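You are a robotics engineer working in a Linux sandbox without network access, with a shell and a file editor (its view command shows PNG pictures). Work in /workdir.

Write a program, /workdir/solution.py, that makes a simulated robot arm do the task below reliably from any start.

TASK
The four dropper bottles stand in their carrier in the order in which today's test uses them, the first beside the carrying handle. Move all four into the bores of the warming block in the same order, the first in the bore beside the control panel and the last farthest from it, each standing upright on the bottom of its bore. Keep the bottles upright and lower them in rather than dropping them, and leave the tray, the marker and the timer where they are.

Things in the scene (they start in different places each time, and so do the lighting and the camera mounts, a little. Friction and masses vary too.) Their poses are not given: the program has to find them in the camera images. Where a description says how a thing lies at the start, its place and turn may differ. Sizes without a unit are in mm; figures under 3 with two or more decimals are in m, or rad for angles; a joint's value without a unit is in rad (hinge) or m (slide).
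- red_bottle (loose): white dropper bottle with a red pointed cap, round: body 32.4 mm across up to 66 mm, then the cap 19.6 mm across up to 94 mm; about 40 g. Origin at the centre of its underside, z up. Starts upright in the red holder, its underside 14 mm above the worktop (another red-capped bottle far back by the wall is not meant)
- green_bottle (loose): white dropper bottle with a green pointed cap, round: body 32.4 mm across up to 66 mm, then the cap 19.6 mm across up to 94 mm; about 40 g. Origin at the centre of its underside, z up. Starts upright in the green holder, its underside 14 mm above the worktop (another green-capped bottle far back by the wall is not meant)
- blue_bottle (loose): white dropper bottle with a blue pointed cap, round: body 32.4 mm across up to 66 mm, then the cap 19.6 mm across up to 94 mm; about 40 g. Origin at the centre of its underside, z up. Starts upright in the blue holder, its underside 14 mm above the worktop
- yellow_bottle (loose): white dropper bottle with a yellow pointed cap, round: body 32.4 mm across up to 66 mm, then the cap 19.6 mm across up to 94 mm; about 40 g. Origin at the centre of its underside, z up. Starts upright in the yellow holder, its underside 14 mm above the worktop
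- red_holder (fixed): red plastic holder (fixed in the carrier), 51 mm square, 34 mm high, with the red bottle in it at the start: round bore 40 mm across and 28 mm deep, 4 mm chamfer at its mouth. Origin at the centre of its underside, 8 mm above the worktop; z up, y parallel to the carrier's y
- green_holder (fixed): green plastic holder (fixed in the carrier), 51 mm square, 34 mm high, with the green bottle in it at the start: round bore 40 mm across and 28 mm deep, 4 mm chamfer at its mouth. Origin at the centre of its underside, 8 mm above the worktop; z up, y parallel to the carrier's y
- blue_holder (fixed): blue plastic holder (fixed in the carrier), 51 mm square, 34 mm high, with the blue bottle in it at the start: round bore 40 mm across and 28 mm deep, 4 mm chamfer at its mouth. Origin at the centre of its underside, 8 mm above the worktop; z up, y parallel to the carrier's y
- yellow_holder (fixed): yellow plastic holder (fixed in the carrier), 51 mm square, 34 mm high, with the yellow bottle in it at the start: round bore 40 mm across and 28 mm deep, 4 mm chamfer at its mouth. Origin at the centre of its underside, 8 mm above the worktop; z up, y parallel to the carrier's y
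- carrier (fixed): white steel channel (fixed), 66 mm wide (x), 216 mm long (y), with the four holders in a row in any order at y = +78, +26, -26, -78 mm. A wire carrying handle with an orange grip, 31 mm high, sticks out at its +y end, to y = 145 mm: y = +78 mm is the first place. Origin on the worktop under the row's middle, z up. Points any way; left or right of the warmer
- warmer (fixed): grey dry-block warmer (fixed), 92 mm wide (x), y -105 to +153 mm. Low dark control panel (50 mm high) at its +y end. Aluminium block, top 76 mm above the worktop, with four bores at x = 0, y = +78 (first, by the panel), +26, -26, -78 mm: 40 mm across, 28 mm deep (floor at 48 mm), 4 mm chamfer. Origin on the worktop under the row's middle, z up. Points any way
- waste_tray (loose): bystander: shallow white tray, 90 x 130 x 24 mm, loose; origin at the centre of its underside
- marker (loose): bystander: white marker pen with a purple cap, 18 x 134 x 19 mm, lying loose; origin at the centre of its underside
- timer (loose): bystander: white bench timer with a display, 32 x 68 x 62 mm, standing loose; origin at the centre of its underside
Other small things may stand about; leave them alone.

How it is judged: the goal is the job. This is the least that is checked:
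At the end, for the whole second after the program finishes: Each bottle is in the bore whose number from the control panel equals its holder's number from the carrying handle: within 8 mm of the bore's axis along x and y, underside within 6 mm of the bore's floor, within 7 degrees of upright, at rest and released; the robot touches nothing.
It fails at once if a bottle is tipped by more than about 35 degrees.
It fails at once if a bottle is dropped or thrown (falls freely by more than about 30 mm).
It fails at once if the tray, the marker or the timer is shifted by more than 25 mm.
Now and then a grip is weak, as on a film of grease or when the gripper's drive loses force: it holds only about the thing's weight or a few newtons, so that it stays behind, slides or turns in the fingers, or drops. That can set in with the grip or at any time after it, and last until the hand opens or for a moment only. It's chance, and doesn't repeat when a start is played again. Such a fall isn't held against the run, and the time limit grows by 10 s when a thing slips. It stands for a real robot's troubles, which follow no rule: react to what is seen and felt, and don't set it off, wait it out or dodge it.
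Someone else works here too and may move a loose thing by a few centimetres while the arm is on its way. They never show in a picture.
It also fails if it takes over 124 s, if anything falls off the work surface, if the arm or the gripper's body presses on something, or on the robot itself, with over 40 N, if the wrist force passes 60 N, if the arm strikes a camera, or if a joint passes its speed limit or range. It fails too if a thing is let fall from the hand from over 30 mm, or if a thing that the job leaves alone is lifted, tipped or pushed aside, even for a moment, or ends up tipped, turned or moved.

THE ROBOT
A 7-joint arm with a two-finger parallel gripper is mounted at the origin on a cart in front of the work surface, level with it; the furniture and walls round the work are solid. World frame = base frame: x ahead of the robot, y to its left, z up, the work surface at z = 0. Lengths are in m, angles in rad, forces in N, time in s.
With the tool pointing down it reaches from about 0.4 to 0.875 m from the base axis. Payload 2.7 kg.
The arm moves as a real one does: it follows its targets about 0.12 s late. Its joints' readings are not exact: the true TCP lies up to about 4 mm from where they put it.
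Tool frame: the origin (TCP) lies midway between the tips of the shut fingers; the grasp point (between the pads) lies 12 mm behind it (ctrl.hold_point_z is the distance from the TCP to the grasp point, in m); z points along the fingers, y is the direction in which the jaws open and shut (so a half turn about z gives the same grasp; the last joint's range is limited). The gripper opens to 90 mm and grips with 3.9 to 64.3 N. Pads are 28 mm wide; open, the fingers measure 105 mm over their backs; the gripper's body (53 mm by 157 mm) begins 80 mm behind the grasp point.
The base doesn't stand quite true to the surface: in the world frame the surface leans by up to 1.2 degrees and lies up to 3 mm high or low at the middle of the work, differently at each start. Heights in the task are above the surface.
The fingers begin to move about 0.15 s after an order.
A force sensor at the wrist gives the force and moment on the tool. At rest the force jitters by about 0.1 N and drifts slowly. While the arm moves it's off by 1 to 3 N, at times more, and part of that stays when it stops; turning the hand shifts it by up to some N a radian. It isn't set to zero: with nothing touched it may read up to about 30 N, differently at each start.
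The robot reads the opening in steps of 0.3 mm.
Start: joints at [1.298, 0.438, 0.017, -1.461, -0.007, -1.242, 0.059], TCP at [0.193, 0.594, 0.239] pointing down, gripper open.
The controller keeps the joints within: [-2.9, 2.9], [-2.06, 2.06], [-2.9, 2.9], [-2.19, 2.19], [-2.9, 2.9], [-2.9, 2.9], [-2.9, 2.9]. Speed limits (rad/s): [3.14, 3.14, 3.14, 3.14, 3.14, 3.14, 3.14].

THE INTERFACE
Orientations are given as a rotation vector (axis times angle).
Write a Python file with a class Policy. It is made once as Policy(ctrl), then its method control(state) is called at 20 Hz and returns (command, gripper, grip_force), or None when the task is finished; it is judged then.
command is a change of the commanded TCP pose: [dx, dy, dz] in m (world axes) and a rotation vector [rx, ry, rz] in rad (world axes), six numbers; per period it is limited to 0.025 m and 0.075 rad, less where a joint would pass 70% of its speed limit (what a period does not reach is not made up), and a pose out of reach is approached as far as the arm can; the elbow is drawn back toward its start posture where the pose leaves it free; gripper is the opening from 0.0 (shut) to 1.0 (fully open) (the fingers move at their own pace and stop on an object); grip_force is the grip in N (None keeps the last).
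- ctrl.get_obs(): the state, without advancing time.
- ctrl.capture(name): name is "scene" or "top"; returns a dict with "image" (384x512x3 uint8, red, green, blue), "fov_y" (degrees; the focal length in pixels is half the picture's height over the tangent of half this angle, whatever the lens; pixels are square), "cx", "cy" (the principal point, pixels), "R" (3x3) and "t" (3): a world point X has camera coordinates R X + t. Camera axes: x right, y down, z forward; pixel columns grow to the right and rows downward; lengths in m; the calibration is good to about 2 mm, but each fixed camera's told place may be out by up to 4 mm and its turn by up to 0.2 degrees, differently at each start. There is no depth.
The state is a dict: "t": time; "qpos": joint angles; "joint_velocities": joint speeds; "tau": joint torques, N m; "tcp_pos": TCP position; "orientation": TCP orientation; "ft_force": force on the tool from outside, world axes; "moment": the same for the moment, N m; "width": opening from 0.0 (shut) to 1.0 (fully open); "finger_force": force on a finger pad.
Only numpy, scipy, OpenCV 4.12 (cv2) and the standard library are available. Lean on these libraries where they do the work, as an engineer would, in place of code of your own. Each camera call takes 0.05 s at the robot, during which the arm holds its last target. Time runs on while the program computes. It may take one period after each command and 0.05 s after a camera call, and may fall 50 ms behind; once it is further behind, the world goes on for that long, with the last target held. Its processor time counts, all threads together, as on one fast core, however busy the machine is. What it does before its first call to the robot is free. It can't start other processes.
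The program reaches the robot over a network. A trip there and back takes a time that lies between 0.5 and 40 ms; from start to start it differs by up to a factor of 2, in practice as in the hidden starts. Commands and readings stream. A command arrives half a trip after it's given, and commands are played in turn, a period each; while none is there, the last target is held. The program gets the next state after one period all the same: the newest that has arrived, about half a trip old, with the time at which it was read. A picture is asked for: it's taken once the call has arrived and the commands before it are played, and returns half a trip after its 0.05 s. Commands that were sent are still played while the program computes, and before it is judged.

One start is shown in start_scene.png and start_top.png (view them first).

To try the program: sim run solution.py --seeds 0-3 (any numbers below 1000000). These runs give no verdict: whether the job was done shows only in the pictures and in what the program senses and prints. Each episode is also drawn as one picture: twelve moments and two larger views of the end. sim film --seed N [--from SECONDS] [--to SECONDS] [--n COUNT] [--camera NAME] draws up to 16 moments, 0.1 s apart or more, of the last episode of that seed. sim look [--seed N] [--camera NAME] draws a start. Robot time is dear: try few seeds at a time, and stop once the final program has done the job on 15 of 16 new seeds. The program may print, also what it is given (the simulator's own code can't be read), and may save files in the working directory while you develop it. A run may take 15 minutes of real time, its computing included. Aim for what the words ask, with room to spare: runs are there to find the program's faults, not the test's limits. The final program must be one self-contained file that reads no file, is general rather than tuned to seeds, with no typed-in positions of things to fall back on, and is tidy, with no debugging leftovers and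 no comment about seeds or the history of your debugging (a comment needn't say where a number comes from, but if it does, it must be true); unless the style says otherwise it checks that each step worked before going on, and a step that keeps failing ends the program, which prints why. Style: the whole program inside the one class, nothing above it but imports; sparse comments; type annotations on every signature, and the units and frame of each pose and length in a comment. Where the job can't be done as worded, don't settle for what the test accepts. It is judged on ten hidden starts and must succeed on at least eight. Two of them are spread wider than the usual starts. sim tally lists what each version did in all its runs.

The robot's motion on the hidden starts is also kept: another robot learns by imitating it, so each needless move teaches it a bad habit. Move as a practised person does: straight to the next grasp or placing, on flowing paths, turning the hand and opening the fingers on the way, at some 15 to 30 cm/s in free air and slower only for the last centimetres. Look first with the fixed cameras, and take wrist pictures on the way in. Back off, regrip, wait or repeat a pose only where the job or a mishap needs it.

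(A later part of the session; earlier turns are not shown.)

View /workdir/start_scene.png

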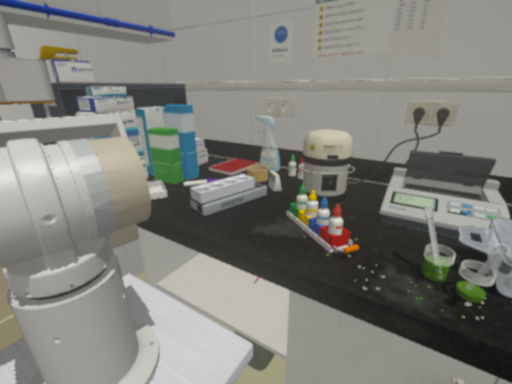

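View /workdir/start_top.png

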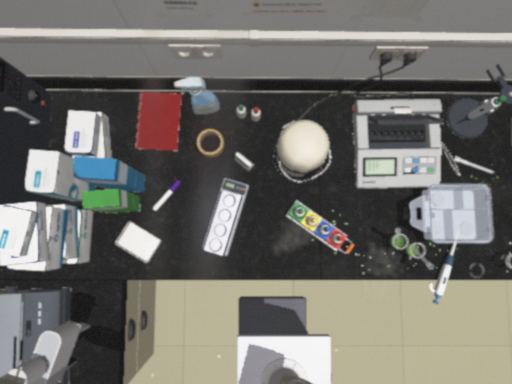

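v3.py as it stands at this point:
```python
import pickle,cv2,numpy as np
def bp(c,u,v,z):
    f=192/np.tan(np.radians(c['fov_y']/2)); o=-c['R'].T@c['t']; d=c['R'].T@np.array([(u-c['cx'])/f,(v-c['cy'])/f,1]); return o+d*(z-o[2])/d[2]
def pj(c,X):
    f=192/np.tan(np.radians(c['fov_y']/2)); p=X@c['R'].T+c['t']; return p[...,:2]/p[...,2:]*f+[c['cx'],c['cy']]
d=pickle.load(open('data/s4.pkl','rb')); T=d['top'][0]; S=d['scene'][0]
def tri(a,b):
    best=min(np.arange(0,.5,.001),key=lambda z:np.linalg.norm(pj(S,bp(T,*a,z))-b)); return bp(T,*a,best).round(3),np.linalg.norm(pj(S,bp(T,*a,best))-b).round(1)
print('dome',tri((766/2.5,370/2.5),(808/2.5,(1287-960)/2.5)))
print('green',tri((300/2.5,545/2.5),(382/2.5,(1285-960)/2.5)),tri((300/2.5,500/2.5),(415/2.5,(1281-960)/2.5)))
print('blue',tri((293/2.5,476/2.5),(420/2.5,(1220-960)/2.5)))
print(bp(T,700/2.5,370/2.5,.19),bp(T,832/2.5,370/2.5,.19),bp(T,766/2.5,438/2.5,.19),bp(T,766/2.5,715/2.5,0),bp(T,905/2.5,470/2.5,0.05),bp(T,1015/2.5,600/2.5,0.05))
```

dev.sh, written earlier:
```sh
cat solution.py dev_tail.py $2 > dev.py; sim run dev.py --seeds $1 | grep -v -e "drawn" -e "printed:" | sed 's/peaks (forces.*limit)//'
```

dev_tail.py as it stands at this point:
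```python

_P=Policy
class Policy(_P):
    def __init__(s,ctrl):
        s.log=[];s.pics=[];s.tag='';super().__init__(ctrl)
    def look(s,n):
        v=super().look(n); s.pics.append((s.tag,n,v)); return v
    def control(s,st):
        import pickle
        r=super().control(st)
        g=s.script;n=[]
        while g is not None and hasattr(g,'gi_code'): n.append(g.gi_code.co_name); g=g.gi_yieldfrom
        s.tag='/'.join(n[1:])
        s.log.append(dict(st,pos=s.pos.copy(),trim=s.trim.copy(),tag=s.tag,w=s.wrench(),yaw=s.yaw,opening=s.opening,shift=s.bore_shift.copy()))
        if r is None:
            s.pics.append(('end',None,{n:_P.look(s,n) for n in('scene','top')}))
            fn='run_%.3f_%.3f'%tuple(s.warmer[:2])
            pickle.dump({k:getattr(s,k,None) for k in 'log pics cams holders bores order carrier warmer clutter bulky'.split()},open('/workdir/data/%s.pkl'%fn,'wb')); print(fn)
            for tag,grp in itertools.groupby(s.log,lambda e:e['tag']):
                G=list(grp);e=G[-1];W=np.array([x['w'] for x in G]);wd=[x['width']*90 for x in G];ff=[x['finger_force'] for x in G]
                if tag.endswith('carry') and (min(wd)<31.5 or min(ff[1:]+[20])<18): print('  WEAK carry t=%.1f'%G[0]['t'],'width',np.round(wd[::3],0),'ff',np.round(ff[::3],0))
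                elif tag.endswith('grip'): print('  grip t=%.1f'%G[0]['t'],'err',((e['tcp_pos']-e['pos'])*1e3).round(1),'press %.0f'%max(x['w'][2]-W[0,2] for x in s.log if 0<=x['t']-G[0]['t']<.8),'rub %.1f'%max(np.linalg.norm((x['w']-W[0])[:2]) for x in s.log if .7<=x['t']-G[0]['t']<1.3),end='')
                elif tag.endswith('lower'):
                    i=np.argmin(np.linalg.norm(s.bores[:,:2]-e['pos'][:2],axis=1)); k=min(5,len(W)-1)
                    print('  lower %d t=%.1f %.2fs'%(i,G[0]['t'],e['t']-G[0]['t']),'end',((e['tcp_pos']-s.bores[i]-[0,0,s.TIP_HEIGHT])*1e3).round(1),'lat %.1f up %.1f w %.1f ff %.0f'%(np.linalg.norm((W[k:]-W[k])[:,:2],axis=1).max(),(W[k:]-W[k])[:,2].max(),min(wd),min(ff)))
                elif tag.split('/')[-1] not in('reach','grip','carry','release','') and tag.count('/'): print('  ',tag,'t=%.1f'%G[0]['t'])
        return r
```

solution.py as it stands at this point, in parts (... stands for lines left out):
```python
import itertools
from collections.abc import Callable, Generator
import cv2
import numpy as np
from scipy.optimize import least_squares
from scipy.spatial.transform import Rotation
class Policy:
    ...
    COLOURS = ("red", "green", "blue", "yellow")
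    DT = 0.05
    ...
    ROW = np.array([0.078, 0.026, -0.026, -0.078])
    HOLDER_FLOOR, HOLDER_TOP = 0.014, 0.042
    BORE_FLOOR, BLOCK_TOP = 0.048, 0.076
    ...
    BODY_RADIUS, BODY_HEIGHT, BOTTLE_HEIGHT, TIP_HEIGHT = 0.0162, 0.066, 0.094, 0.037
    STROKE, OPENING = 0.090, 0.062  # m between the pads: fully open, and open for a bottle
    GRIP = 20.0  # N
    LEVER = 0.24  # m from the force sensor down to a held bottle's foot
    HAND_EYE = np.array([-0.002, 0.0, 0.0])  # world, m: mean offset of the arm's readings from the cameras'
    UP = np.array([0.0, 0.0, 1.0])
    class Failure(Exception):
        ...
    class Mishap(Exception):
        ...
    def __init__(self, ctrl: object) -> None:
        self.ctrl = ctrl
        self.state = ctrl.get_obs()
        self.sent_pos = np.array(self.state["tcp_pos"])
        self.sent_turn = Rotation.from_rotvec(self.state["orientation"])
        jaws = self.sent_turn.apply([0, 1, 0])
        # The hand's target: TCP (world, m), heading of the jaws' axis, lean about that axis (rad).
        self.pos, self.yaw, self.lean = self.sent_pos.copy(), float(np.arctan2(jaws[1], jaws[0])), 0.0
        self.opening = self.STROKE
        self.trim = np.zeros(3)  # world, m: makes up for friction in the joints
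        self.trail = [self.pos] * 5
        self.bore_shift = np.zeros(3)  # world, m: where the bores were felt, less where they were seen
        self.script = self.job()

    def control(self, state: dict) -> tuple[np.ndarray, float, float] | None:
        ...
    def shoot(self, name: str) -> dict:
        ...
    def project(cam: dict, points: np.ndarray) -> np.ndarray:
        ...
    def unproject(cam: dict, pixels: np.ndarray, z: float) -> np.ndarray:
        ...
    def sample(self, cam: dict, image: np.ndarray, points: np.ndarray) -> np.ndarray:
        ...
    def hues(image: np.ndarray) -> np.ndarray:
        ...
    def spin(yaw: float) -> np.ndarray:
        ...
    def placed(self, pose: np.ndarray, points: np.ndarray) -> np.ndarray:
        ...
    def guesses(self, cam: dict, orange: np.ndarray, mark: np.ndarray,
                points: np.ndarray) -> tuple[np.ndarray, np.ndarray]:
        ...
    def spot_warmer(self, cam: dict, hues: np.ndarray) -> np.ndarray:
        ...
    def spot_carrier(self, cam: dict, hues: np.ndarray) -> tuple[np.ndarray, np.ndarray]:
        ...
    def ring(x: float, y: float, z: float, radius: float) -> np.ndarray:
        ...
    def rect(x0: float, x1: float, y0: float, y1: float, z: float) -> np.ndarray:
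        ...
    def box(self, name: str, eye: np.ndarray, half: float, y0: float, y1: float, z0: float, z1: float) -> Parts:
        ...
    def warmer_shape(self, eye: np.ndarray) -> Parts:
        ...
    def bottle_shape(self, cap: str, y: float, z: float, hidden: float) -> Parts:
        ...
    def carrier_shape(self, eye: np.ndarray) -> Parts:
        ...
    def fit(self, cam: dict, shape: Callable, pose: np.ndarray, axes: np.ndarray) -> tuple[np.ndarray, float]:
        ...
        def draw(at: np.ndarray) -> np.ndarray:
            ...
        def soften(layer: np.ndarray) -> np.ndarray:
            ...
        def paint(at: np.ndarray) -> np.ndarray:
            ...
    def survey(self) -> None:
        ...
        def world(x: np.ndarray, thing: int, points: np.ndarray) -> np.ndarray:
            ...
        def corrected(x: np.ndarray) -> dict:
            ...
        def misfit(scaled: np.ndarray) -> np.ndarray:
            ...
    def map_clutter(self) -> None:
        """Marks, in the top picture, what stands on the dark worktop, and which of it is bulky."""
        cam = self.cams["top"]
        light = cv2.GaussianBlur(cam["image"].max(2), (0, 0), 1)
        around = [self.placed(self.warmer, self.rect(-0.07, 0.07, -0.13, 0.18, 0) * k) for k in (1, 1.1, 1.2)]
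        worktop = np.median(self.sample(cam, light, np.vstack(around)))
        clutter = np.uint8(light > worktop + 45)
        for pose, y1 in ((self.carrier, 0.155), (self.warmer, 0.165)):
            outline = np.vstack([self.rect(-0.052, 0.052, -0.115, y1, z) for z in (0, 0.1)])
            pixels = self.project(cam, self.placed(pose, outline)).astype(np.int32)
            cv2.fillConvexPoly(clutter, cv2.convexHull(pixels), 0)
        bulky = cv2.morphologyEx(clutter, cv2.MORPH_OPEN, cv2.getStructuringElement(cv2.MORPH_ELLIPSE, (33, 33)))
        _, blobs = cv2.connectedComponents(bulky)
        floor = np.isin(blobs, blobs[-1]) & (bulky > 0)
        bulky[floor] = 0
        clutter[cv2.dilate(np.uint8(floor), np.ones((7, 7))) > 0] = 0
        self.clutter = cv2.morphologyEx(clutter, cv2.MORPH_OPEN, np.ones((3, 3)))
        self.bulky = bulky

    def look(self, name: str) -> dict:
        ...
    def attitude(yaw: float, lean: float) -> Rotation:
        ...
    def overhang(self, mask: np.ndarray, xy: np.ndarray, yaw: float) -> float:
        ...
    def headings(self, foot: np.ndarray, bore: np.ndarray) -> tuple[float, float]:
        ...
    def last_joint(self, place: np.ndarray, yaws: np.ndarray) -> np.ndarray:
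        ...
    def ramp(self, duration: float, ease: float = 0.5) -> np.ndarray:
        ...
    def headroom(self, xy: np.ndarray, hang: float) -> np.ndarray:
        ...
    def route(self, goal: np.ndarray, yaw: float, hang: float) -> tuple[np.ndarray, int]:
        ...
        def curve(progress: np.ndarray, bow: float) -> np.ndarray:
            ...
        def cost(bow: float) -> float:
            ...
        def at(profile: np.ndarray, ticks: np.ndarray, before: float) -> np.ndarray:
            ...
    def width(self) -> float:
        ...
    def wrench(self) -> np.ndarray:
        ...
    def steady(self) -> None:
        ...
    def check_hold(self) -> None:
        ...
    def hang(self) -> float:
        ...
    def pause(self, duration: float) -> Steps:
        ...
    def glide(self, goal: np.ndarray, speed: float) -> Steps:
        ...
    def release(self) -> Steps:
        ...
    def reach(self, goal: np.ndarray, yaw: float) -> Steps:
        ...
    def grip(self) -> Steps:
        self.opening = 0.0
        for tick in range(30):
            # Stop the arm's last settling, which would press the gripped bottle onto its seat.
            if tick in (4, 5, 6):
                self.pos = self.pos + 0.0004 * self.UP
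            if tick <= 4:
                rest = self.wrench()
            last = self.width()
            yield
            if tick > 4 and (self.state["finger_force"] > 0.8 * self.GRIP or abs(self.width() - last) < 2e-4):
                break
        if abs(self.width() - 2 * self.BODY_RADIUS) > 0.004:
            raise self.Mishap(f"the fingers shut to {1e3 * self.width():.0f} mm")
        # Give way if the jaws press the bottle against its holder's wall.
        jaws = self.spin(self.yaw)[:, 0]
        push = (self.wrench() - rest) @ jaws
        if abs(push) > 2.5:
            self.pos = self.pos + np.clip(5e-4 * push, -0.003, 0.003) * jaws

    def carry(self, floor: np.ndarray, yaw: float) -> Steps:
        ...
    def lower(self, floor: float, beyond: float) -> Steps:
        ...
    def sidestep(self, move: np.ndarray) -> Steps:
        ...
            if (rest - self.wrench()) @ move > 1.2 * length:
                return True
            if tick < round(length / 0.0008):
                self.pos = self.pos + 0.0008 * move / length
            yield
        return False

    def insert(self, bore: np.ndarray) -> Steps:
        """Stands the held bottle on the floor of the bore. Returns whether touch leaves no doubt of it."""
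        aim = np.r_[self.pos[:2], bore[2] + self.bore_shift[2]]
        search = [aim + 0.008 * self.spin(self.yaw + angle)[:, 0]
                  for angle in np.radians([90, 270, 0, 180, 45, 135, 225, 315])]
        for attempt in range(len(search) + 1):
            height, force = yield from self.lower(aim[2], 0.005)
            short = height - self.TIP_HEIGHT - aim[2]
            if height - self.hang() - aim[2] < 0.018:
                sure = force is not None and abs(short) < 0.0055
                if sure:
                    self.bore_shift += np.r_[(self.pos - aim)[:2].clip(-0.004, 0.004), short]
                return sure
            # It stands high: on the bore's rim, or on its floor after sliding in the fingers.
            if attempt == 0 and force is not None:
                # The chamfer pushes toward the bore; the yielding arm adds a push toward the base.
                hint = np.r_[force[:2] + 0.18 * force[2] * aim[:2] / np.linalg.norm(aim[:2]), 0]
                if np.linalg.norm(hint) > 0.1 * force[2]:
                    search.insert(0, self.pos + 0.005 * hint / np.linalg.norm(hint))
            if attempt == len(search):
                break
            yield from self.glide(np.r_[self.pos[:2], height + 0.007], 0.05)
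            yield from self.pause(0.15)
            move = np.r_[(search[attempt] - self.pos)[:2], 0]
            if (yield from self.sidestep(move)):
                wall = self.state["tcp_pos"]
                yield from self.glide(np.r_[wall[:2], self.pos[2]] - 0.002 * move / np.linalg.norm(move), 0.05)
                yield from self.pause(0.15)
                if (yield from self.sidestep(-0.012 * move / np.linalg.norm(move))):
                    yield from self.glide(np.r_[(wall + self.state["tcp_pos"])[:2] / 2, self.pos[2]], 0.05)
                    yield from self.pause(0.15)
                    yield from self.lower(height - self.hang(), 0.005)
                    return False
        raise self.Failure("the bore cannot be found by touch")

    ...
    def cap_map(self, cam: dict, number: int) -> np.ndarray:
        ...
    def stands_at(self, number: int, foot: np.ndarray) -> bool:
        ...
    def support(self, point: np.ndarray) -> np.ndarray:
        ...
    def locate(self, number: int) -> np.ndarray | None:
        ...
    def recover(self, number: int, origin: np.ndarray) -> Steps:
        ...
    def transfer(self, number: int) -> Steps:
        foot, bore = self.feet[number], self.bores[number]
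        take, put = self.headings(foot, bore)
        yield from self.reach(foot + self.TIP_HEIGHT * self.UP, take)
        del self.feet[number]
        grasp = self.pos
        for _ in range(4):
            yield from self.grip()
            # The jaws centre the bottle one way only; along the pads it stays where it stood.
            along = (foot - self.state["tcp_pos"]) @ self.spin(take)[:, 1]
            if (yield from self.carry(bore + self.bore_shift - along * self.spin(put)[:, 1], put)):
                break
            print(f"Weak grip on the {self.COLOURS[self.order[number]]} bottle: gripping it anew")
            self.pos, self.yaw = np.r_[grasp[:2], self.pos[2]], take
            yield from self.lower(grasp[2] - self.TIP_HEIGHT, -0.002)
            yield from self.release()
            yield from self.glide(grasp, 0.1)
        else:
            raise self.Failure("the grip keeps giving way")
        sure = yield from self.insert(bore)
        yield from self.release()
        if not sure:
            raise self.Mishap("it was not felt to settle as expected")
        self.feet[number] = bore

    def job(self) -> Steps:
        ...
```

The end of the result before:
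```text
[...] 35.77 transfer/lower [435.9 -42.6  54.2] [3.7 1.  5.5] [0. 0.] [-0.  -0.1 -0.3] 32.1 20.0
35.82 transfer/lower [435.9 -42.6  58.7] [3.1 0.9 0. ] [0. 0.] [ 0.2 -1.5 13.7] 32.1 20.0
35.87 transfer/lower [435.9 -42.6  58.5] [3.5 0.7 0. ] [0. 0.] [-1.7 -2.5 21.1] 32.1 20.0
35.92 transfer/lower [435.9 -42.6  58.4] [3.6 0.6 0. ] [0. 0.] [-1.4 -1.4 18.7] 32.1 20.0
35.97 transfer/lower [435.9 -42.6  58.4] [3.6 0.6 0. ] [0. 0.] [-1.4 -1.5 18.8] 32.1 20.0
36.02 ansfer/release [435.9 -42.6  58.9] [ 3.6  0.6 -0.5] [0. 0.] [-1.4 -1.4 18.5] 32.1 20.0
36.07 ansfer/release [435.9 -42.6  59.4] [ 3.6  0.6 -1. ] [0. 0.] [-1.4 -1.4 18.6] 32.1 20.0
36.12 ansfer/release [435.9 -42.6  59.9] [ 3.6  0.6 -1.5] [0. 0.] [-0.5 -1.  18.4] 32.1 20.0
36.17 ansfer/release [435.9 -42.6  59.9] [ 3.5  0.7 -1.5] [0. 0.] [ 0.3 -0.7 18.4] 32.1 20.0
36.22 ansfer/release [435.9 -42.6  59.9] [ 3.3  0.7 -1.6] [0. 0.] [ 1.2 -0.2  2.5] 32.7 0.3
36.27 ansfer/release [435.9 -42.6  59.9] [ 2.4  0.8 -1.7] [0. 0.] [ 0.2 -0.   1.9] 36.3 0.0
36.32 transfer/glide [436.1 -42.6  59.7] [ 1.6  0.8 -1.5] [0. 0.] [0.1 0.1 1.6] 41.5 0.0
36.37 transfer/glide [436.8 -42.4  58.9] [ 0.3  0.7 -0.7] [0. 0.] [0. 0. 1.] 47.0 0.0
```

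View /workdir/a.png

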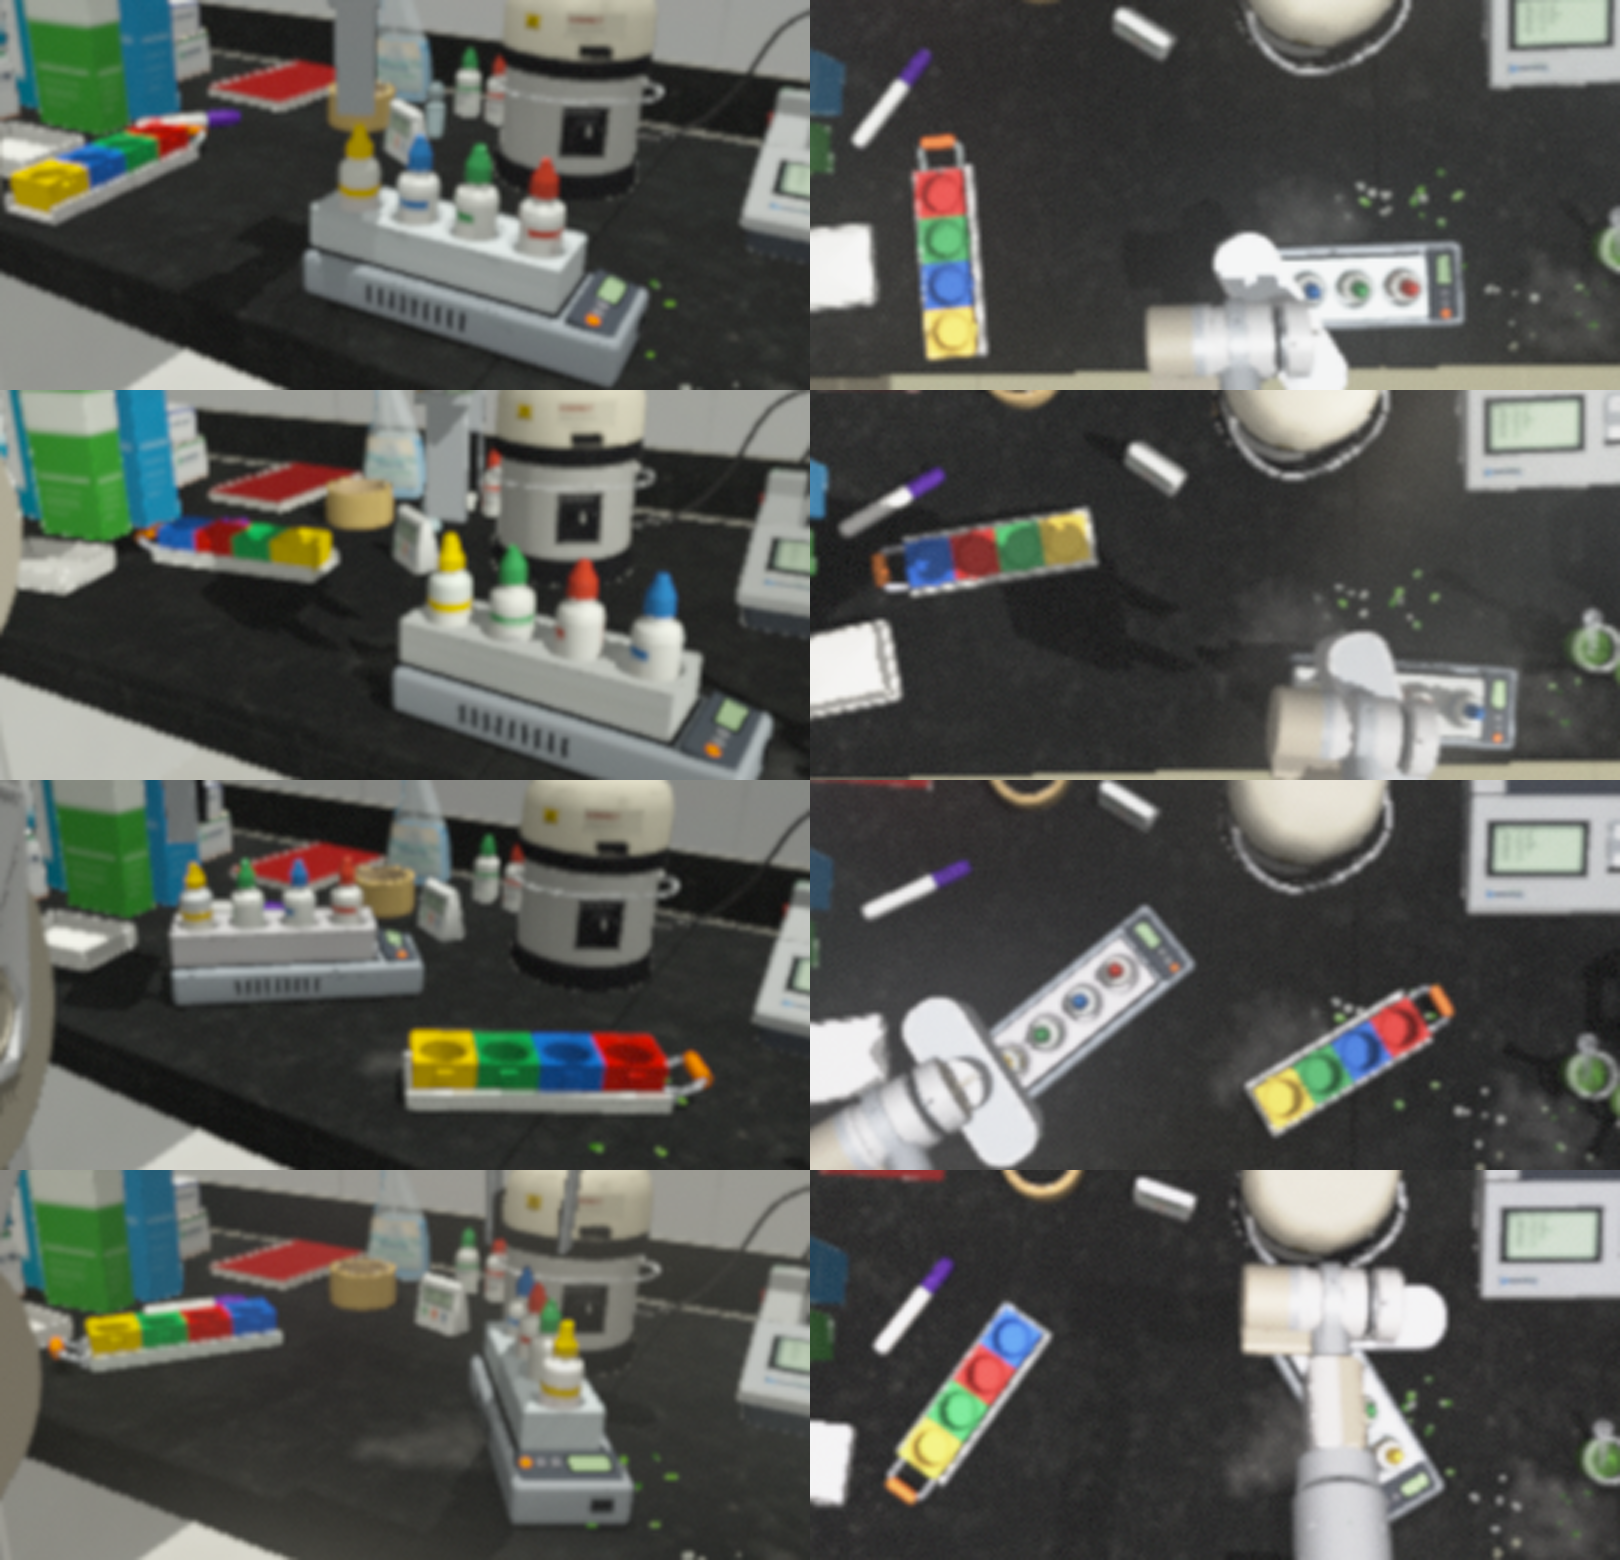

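```bash
cd /workdir; cat >> v3.py <<'E'
print('spoon',tri((1012/2.5,578/2.5),(1073/2.5,(1490-960)/2.5)),tri((1100/2.5,668/2.5),(1240/2.5,(1620-960)/2.5)),tri((1157/2.5,390/2.5),(1073/2.5,(1490-960)/2.5)))
ims=[]
for fn in 'run_0.437_-0.060 run_0.416_-0.151 run_0.546_-0.217 run_0.544_-0.092'.split():
    d=pickle.load(open(f'data/{fn}.pkl','rb'));im=d['cams']['top']['image'][...,::-1].copy()//2;im[d['clutter']>0,2]=255;im[d['bulky']>0,1]=255;ims.append(cv2.resize(im,None,fx=1.5,fy=1.5))
cv2.imwrite('a.png',np.vstack([np.hstack(ims[:2]),np.hstack(ims[2:])]))
E
python3 v3.py
```

View /workdir/a.png

```text
dome (array([ 0.763, -0.042,  0.233]), np.float64(2.3))
green (array([0.576, 0.509, 0.216]), np.float64(1.9)) (array([0.628, 0.51 , 0.215]), np.float64(0.2))
blue (array([0.648, 0.488, 0.301]), np.float64(3.5))
[0.77440185 0.03226055 0.19      ] [ 0.76965556 -0.12889695  0.19      ] [ 0.68851167 -0.04470585  0.19      ] [ 0.32903403 -0.05603172  0.        ] [ 0.65723336 -0.2520002   0.05      ] [ 0.47751303 -0.39042652  0.05      ]
spoon (array([ 0.509, -0.354,  0.137]), np.float64(1.0)) (array([ 0.394, -0.458,  0.135]), np.float64(15.3)) (array([ 0.738, -0.54 ,  0.164]), np.float64(100.2))
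```

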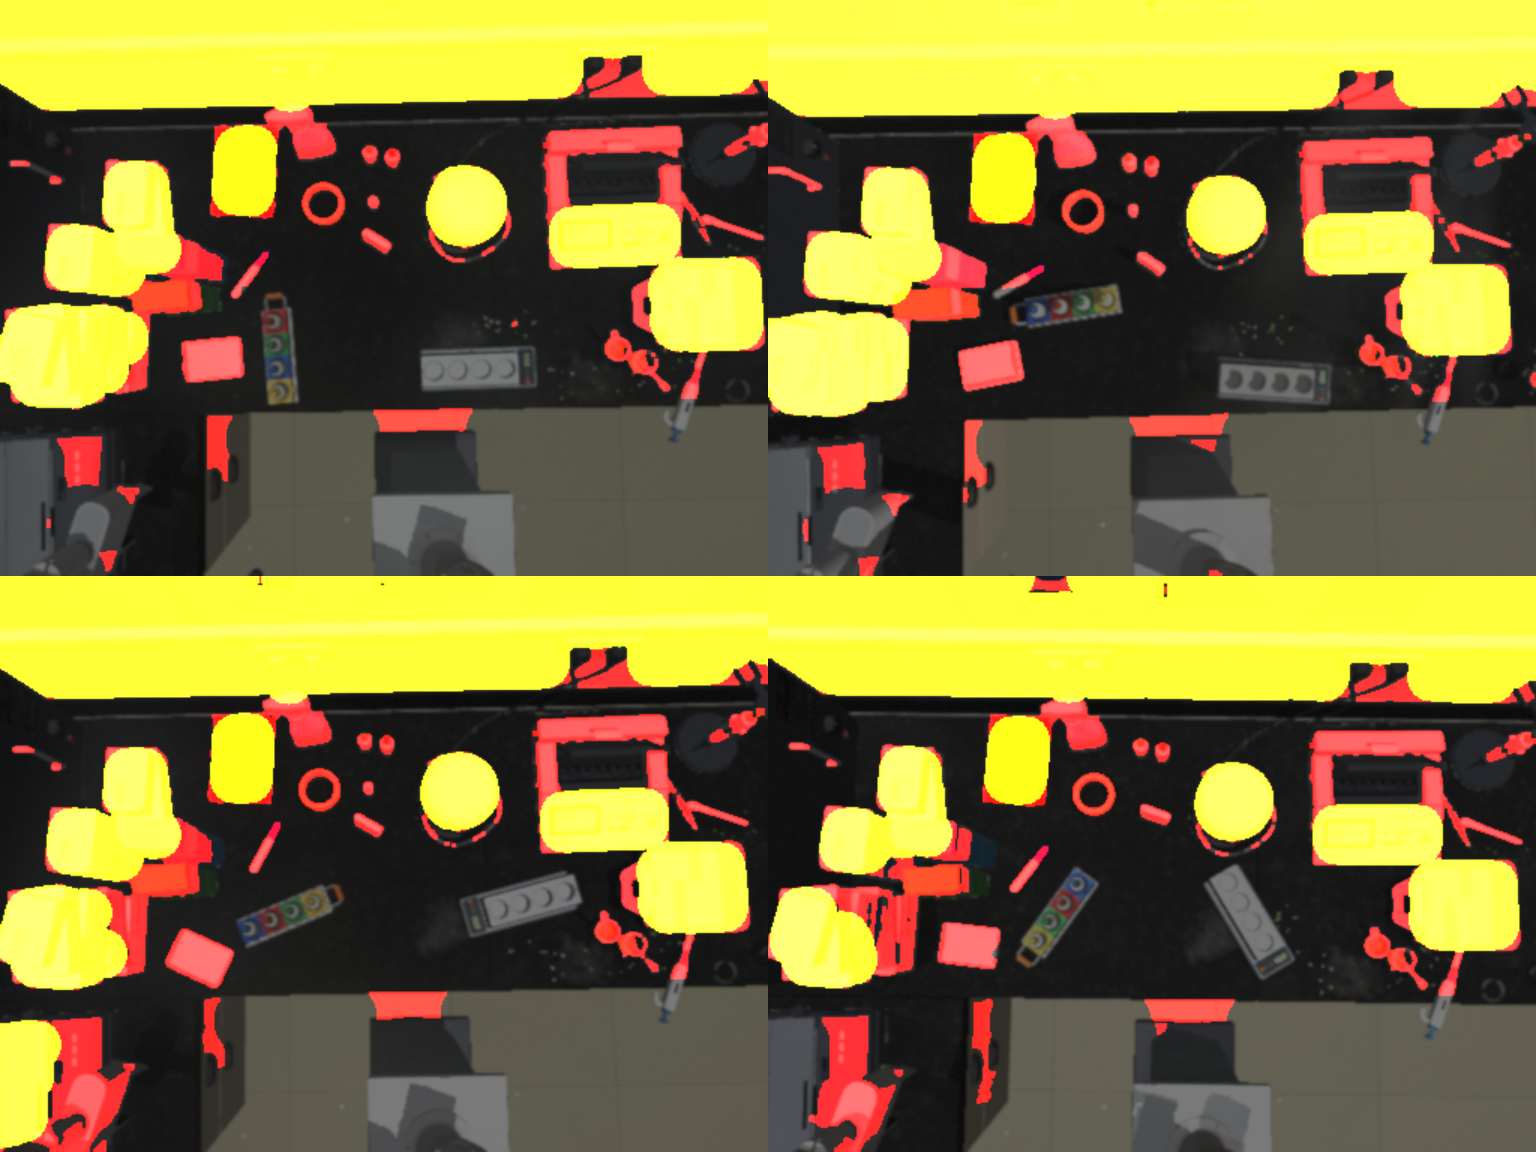

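```bash
cd /workdir; python3 - <<'E'
s=open('solution.py').read()
def rep(a,b):
    global s
    assert s.count(a)==1,a
    s=s.replace(a,b)
def block(a,b,new):
    global s
    i=s.index(a);j=s.index(b,i) if b else len(s);s=s[:i]+new+s[j:]
rep('''        self.clutter = cv2.morphologyEx(clutter, cv2.MORPH_OPEN, np.ones((3, 3)))
        self.bulky = bulky
''','''        # The tray, the marker and the timer, small and white, are low enough to be passed over.
        _, things = cv2.connectedComponents(cv2.morphologyEx(clutter, cv2.MORPH_OPEN, np.ones((3, 3))))
        whiteness = np.bincount(things.ravel(), (cam["image"].min(2) > 170).ravel()) / np.bincount(things.ravel())
        tall = (whiteness < 0.4) | (np.bincount(things.ravel(), bulky.ravel()) > 0)
        self.clutter, self.bulky = np.uint8(tall[things] & (things > 0)), bulky
''')
rep('''        self.bore_shift = np.zeros(3)  # world, m: where the bores were felt, less where they were seen
''','''        # World, m: where holders and bores were felt to be, less where they were seen.
        self.holder_shift, self.bore_shift = np.zeros(3), np.zeros(3)
        self.bore_felt = False
''')
rep('''            self.pos = self.pos + np.clip(5e-4 * push, -0.003, 0.003) * jaws
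''','''            give = np.clip(5e-4 * push, -0.003, 0.003) * jaws
            self.pos = self.pos + give
            self.holder_shift += 1.5 * give
            if not self.bore_felt:
                self.bore_shift += 1.5 * give
''')
rep("yield from self.lower(aim[2], 0.005)\n","yield from self.lower(aim[2], 0.005 if self.bore_felt else 0.007)\n")
rep('''                sure = force is not None and abs(short) < 0.0055
                if sure:
                    self.bore_shift += np.r_[(self.pos - aim)[:2].clip(-0.004, 0.004), short]
                return sure
''','''                sure = force is not None and abs(short) < 0.006
                self.learn(np.r_[(self.pos - aim)[:2], 0], short if sure else 0.0)
                return sure
''')
rep('''    def insert(self''','''    def learn(self, gave: np.ndarray, short: float) -> None:
        """Takes to the next bottles how far this one gave way (world, m) and how much too high it stood (m)."""
        # A bottle that gave way ended at the wall, so the bore's middle lies farther on.
        length = np.linalg.norm(gave)
        change = gave * min(2 * length, length + 0.002, 0.006) / (length + 1e-9)
        jaws = self.spin(self.yaw)[:, 0]
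        self.bore_shift += change + short * self.UP
        if not self.bore_felt:
            self.holder_shift += 0.5 * (change @ jaws) * jaws
        self.bore_felt = True

    def insert(self''')
block("        yield from self.reach(foot + self.TIP_HEIGHT","        sure = yield",'''        along_pads = self.spin(take)[:, 1]
        yield from self.reach(foot + self.holder_shift + self.TIP_HEIGHT * self.UP, take)
        del self.feet[number]
        height = self.pos[2]
        for _ in range(4):
            yield from self.grip()
            grasp = np.r_[self.pos[:2], height]
            # The jaws centre the bottle one way only; along the pads it stays where it stood.
            off_centre = (foot - self.state["tcp_pos"]) @ along_pads * self.spin(put)[:, 1]
            if (yield from self.carry(bore + self.bore_shift - off_centre, put)):
                break
            print(f"Weak grip on the {self.COLOURS[self.order[number]]} bottle: gripping it anew")
            self.pos, self.yaw = np.r_[grasp[:2], self.pos[2]], take
            yield from self.lower(height - self.TIP_HEIGHT, -0.002)
            yield from self.release()
            yield from self.glide(grasp, 0.1)
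        else:
            raise self.Failure("the grip keeps giving way")
''')
open('solution.py','w').write(s)
E
cat > inj1.py <<'E'
_D=Policy
class Policy(_D):
    # 0: aim 11 mm off; 1: bottle held 25 mm too high; 2: stays behind unnoticed; 3: dropped in flight
    def transfer(s,n):
        s.n=n; s.first=n not in s.__dict__.setdefault('seen',set()); s.seen.add(n); s.k=0
        return (yield from _P.transfer(s,n))
    def reach(s,goal,yaw):
        if s.first and s.n==1 and goal[2]<.1: goal=goal+[0,0,.024]
        return (yield from _P.reach(s,goal,yaw))
    def carry(s,floor,yaw):
        if s.first and s.n==0: floor=floor+[.006,.009,0]
        if s.first and s.n==1: s.bore_shift[:2]=0
        return (yield from _P.carry(s,floor,yaw))
    def control(s,st):
        if s.tag.endswith('carry') and s.first:
            s.k+=1
            if s.n==2:
                s.opening=.036 if s.k<11 else 0.
                if s.k<15: st=dict(st,finger_force=20.,width=32.2/90)
            if s.n==3:
                D=np.linalg.norm((s.pos-s.bores[3])[:2])/np.linalg.norm((s.holders[3]-s.bores[3])[:2])
                if D<.72 and not hasattr(s,'k0'): s.k0=s.k
                if hasattr(s,'k0'): s.opening=.04 if s.k-s.k0<5 else 0.
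        return super().control(st)
E
sed -i 's/name); g=g.gi_yieldfrom/name) if not n or n[-1]!=g.gi_code.co_name else 0; g=g.gi_yieldfrom/' dev_tail.py
sh dev.sh 21-21; sh dev.sh 3-5 inj1.py
```

```text
seed 21: ran (36.96 s, 0.47 s of it while the program computed)
  : {'wrist_N': 14.82, 'joint_speed': 0.22}
    Looking for the red bottle: it was not felt to settle as expected
    Looking for the blue bottle: it was not felt to settle as expected
    Looking for the yellow bottle: it was not felt to settle as expected
    All four bottles are in the warmer
    run_0.529_0.212
      grip t=4.8 err [-1.   0.5 -2.4] press 0 rub 3.3  lower 0 t=7.5 2.60s end [-2.7 -2.7 -6.1] lat 4.8 up 15.1 w 32.1 ff 20
       recover/glide t=10.5
      grip t=13.5 err [0.5 0.5 0.1] press 8 rub 1.8  lower 1 t=16.1 2.20s end [-3.9 -3.4 -4.2] lat 0.1 up 1.7 w 32.1 ff 20
       recover/glide t=18.7
      grip t=21.7 err [0.4 0.3 0.2] press 2 rub 1.9  WEAK carry t=22.2 width [32. 32. 32. 32. 32. 32. 32. 32. 32. 32. 32. 32. 32. 32. 32.] ff [20. 20. 20. 20. 20. 20. 20. 20. 20. 20.  7. 20. 20. 20. 20.]
      lower 2 t=24.3 2.00s end [-3.8 -3.5 -1.3] lat 0.7 up 4.6 w 32.1 ff 20
      grip t=29.3 err [0.5 0.2 0.3] press 2 rub 0.4  lower 3 t=31.8 2.20s end [-3.6 -3.7 -4.8] lat 0.2 up 2.0 w 32.1 ff 20
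       recover/glide t=34.4
1 run
seed 3: ran (50.4 s, 0.72 s of it while the program computed)
  : {'wrist_N': 26.16, 'joint_speed': 0.22}
    Looking for the yellow bottle: the fingers shut to 19 mm
    Weak grip on the green bottle: gripping it anew
    Looking for the green bottle: it left the fingers
    Looking for the blue bottle: it left the fingers
    Stopped: the blue bottle is nowhere to be seen upright
    run_0.515_-0.115
      grip t=4.0 err [-0.7 -0.3 -2.8] press 0 rub 0.3  lower 0 t=7.1 0.80s end [ 7.3  8.6 25.6] lat 4.5 up 25.3 w 32.1 ff 19
       transfer/insert/glide t=8.0
       transfer/insert/pause t=8.3
       transfer/insert/sidestep t=8.5
      lower 0 t=8.9 0.65s end [10.3 11.8 25.8] lat 4.6 up 27.5 w 32.1 ff 20
       transfer/insert/glide t=9.6
       transfer/insert/pause t=10.0
       transfer/insert/sidestep t=10.1
      lower 0 t=10.9 0.60s end [13.2  2.3 25.9] lat 4.2 up 22.8 w 32.1 ff 20
       transfer/insert/glide t=11.6
       transfer/insert/pause t=11.9
       transfer/insert/sidestep t=12.1
      lower 0 t=13.2 0.65s end [ 1.7 15.  25.5] lat 3.9 up 29.2 w 32.1 ff 20
       transfer/insert/glide t=13.9
       transfer/insert/pause t=14.3
       transfer/insert/sidestep t=14.4
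      lower 0 t=15.3 1.60s end [-0.2  3.6 -1.7] lat 1.5 up 8.4 w 32.1 ff 20
      grip t=20.2 err [-0.3  0.1  0. ] press 1 rub 0.1   recover/glide t=21.2
      grip t=23.1 err [ 0.1  0.4 -0. ] press 1 rub 5.8  lower 1 t=26.1 1.35s end [-3.6 -2.4  1.9] lat 2.2 up 6.2 w 32.1 ff 20
      grip t=30.6 err [0.4 0.4 0.2] press 1 rub 0.3  lower 3 t=31.8 0.20s end [116.2 282.9  70.4] lat 0.0 up 0.0 w 14.0 ff 0
       recover/glide t=32.6
      grip t=34.3 err [ 0.2  0.4 -0.1] press 1 rub 6.6  lower 2 t=37.0 1.75s end [-1.8 -0.2  1. ] lat 0.9 up 9.7 w 32.1 ff 20
      grip t=41.7 err [0.6 0.1 0.2] press 1 rub 6.6  WEAK carry t=42.2 width [32. 32. 32. 32. 32. 32. 32. 32. 37. 40. 30. 12.] ff [20. 20. 20. 20. 20. 20. 20. 20.  0.  0.  0.  0.]
       recover/glide t=44.4
seed 4: ran (53.61 s, 1.06 s of it while the program computed)
  : {'wrist_N': 25.12, 'joint_speed': 0.25}
    Weak grip on the yellow bottle: gripping it anew
    Looking for the blue bottle: it was not felt to settle as expected
    Weak grip on the green bottle: gripping it anew
    Looking for the green bottle: it left the fingers
    Looking for the red bottle: it left the fingers
    Stopped: the red bottle is nowhere to be seen upright
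    run_0.475_0.307
      grip t=5.2 err [-0.8  0.5 -1.9] press 1 rub 1.0  lower 0 t=5.9 0.40s end [ -46.9 -409.3  -27.6] lat 1.0 up 1.2 w 32.4 ff 9
       transfer/glide t=6.6
      grip t=6.9 err [-0.2  0.3  0.5] press 1 rub 5.9  lower 0 t=9.9 0.60s end [ 6.2 10.7 30.2] lat 2.8 up 13.9 w 32.1 ff 20
       transfer/insert/glide t=10.6
       transfer/insert/pause t=10.9
       transfer/insert/sidestep t=11.1
      lower 0 t=11.5 0.65s end [ 8.3 14.2 30.2] lat 4.1 up 25.1 w 32.1 ff 20
       transfer/insert/glide t=12.2
       transfer/insert/pause t=12.6
       transfer/insert/sidestep t=12.7
      lower 0 t=13.6 0.65s end [14.   4.1 30.2] lat 5.4 up 26.1 w 32.1 ff 20
       transfer/insert/glide t=14.3
       transfer/insert/pause t=14.7
       transfer/insert/sidestep t=14.8
      lower 0 t=16.0 0.60s end [ 0.9 13.5 30. ] lat 2.9 up 25.5 w 32.1 ff 20
       transfer/insert/glide t=16.6
       transfer/insert/pause t=17.0
       transfer/insert/sidestep t=17.1
      lower 0 t=18.0 1.30s end [0.6 2.3 3.2] lat 1.5 up 8.2 w 32.1 ff 20
      grip t=22.4 err [0.5 0.8 0.1] press 2 rub 4.2  WEAK carry t=22.9 width [31. 31. 31. 31. 31. 31. 31. 31. 31. 31. 31. 31. 31. 31. 31. 31.] ff [20. 20. 20. 20. 20. 20. 20. 20. 20. 20. 20. 20. 20. 20. 20. 20.]
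      lower 1 t=25.2 0.80s end [-2.1 -5.2 26.3] lat 1.3 up 21.4 w 31.1 ff 20
       transfer/insert/glide t=26.0
       transfer/insert/pause t=26.4
       transfer/insert/sidestep t=26.5
       transfer/insert/glide t=26.7
       transfer/insert/pause t=27.0
       transfer/insert/sidestep t=27.1
       transfer/insert/glide t=27.2
       transfer/insert/pause t=27.5
      lower 1 t=27.7 2.30s end [-6.6 -6.5 34.1] lat 5.6 up 0.2 w 28.7 ff 20
       recover/glide t=30.4
      grip t=33.3 err [1.3 0.4 0.5] press 13 rub 2.8  lower 0 t=34.6 0.20s end [ -96.2 -313.5   65.5] lat 0.0 up 0.0 w 13.1 ff 0
       recover/glide t=35.4
      grip t=37.0 err [0.6 0.3 0.1] press 1 rub 6.9  lower 2 t=39.9 1.80s end [ 0.5 -0.4  2.9] lat 1.4 up 6.4 w 32.1 ff 20
      grip t=44.8 err [0.5 0.2 0.3] press 1 rub 3.9  WEAK carry t=45.3 width [32. 32. 32. 32. 32. 32. 32. 32. 32. 39. 38. 23.] ff [20. 20. 20. 20. 20. 20. 20. 20. 20.  0.  0.  0.]
       recover/glide t=47.6
seed 5: ran (48.85 s, 0.42 s of it while the program computed)
  : {'wrist_N': 27.45, 'joint_speed': 0.16}
    Looking for the yellow bottle: the fingers shut to 24 mm
    Looking for the green bottle: it left the fingers
    Looking for the red bottle: it left the fingers
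    Stopped: the red bottle is nowhere to be seen upright
    run_0.535_-0.026
      grip t=3.7 err [-0.7 -0.2 -3.4] press 1 rub 0.3  lower 0 t=6.4 0.85s end [ 7.6  9.2 24.5] lat 3.6 up 24.5 w 32.1 ff 20
       transfer/insert/glide t=7.3
       transfer/insert/pause t=7.6
       transfer/insert/sidestep t=7.8
      lower 0 t=8.2 0.70s end [15.2 11.2 24.6] lat 4.7 up 26.8 w 32.1 ff 20
       transfer/insert/glide t=9.0
       transfer/insert/pause t=9.3
       transfer/insert/sidestep t=9.5
      lower 0 t=10.2 0.65s end [15.3  3.3 24.4] lat 4.3 up 29.6 w 32.1 ff 20
       transfer/insert/glide t=10.9
       transfer/insert/pause t=11.2
       transfer/insert/sidestep t=11.4
      lower 0 t=12.5 0.65s end [ 1.5 15.3 24.3] lat 3.7 up 28.1 w 32.1 ff 20
       transfer/insert/glide t=13.2
       transfer/insert/pause t=13.6
       transfer/insert/sidestep t=13.7
      lower 0 t=14.6 1.70s end [-1.3  3.  -3.1] lat 1.6 up 9.3 w 32.1 ff 20
      grip t=19.4 err [-0.8 -0.2 -0.2] press 34 rub 2.9   recover/glide t=20.3
      grip t=22.3 err [-0.   0.3 -0.1] press 1 rub 1.5  lower 1 t=24.9 1.45s end [-3.8 -1.9  0.3] lat 2.5 up 7.7 w 32.1 ff 20
      grip t=29.3 err [-0.2  0.1 -0. ] press 0 rub 0.2  WEAK carry t=29.8 width [32. 32. 32. 32. 32. 35. 21.] ff [20. 20. 20. 20. 20.  0.  0.]
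       recover/glide t=31.4
      grip t=33.2 err [0.4 0.5 0.2] press 0 rub 4.3  lower 2 t=35.5 1.70s end [-2.1  0.2  0.7] lat 0.7 up 9.1 w 32.1 ff 20
      grip t=40.0 err [-0.7 -0.1 -0.2] press 1 rub 0.3  WEAK carry t=40.5 width [32. 32. 32. 32. 32. 32. 32. 33. 39. 36. 19.] ff [20. 20. 20. 20. 20. 20. 20.  1.  0.  0.  0.]
       recover/glide t=42.7
3 run
```

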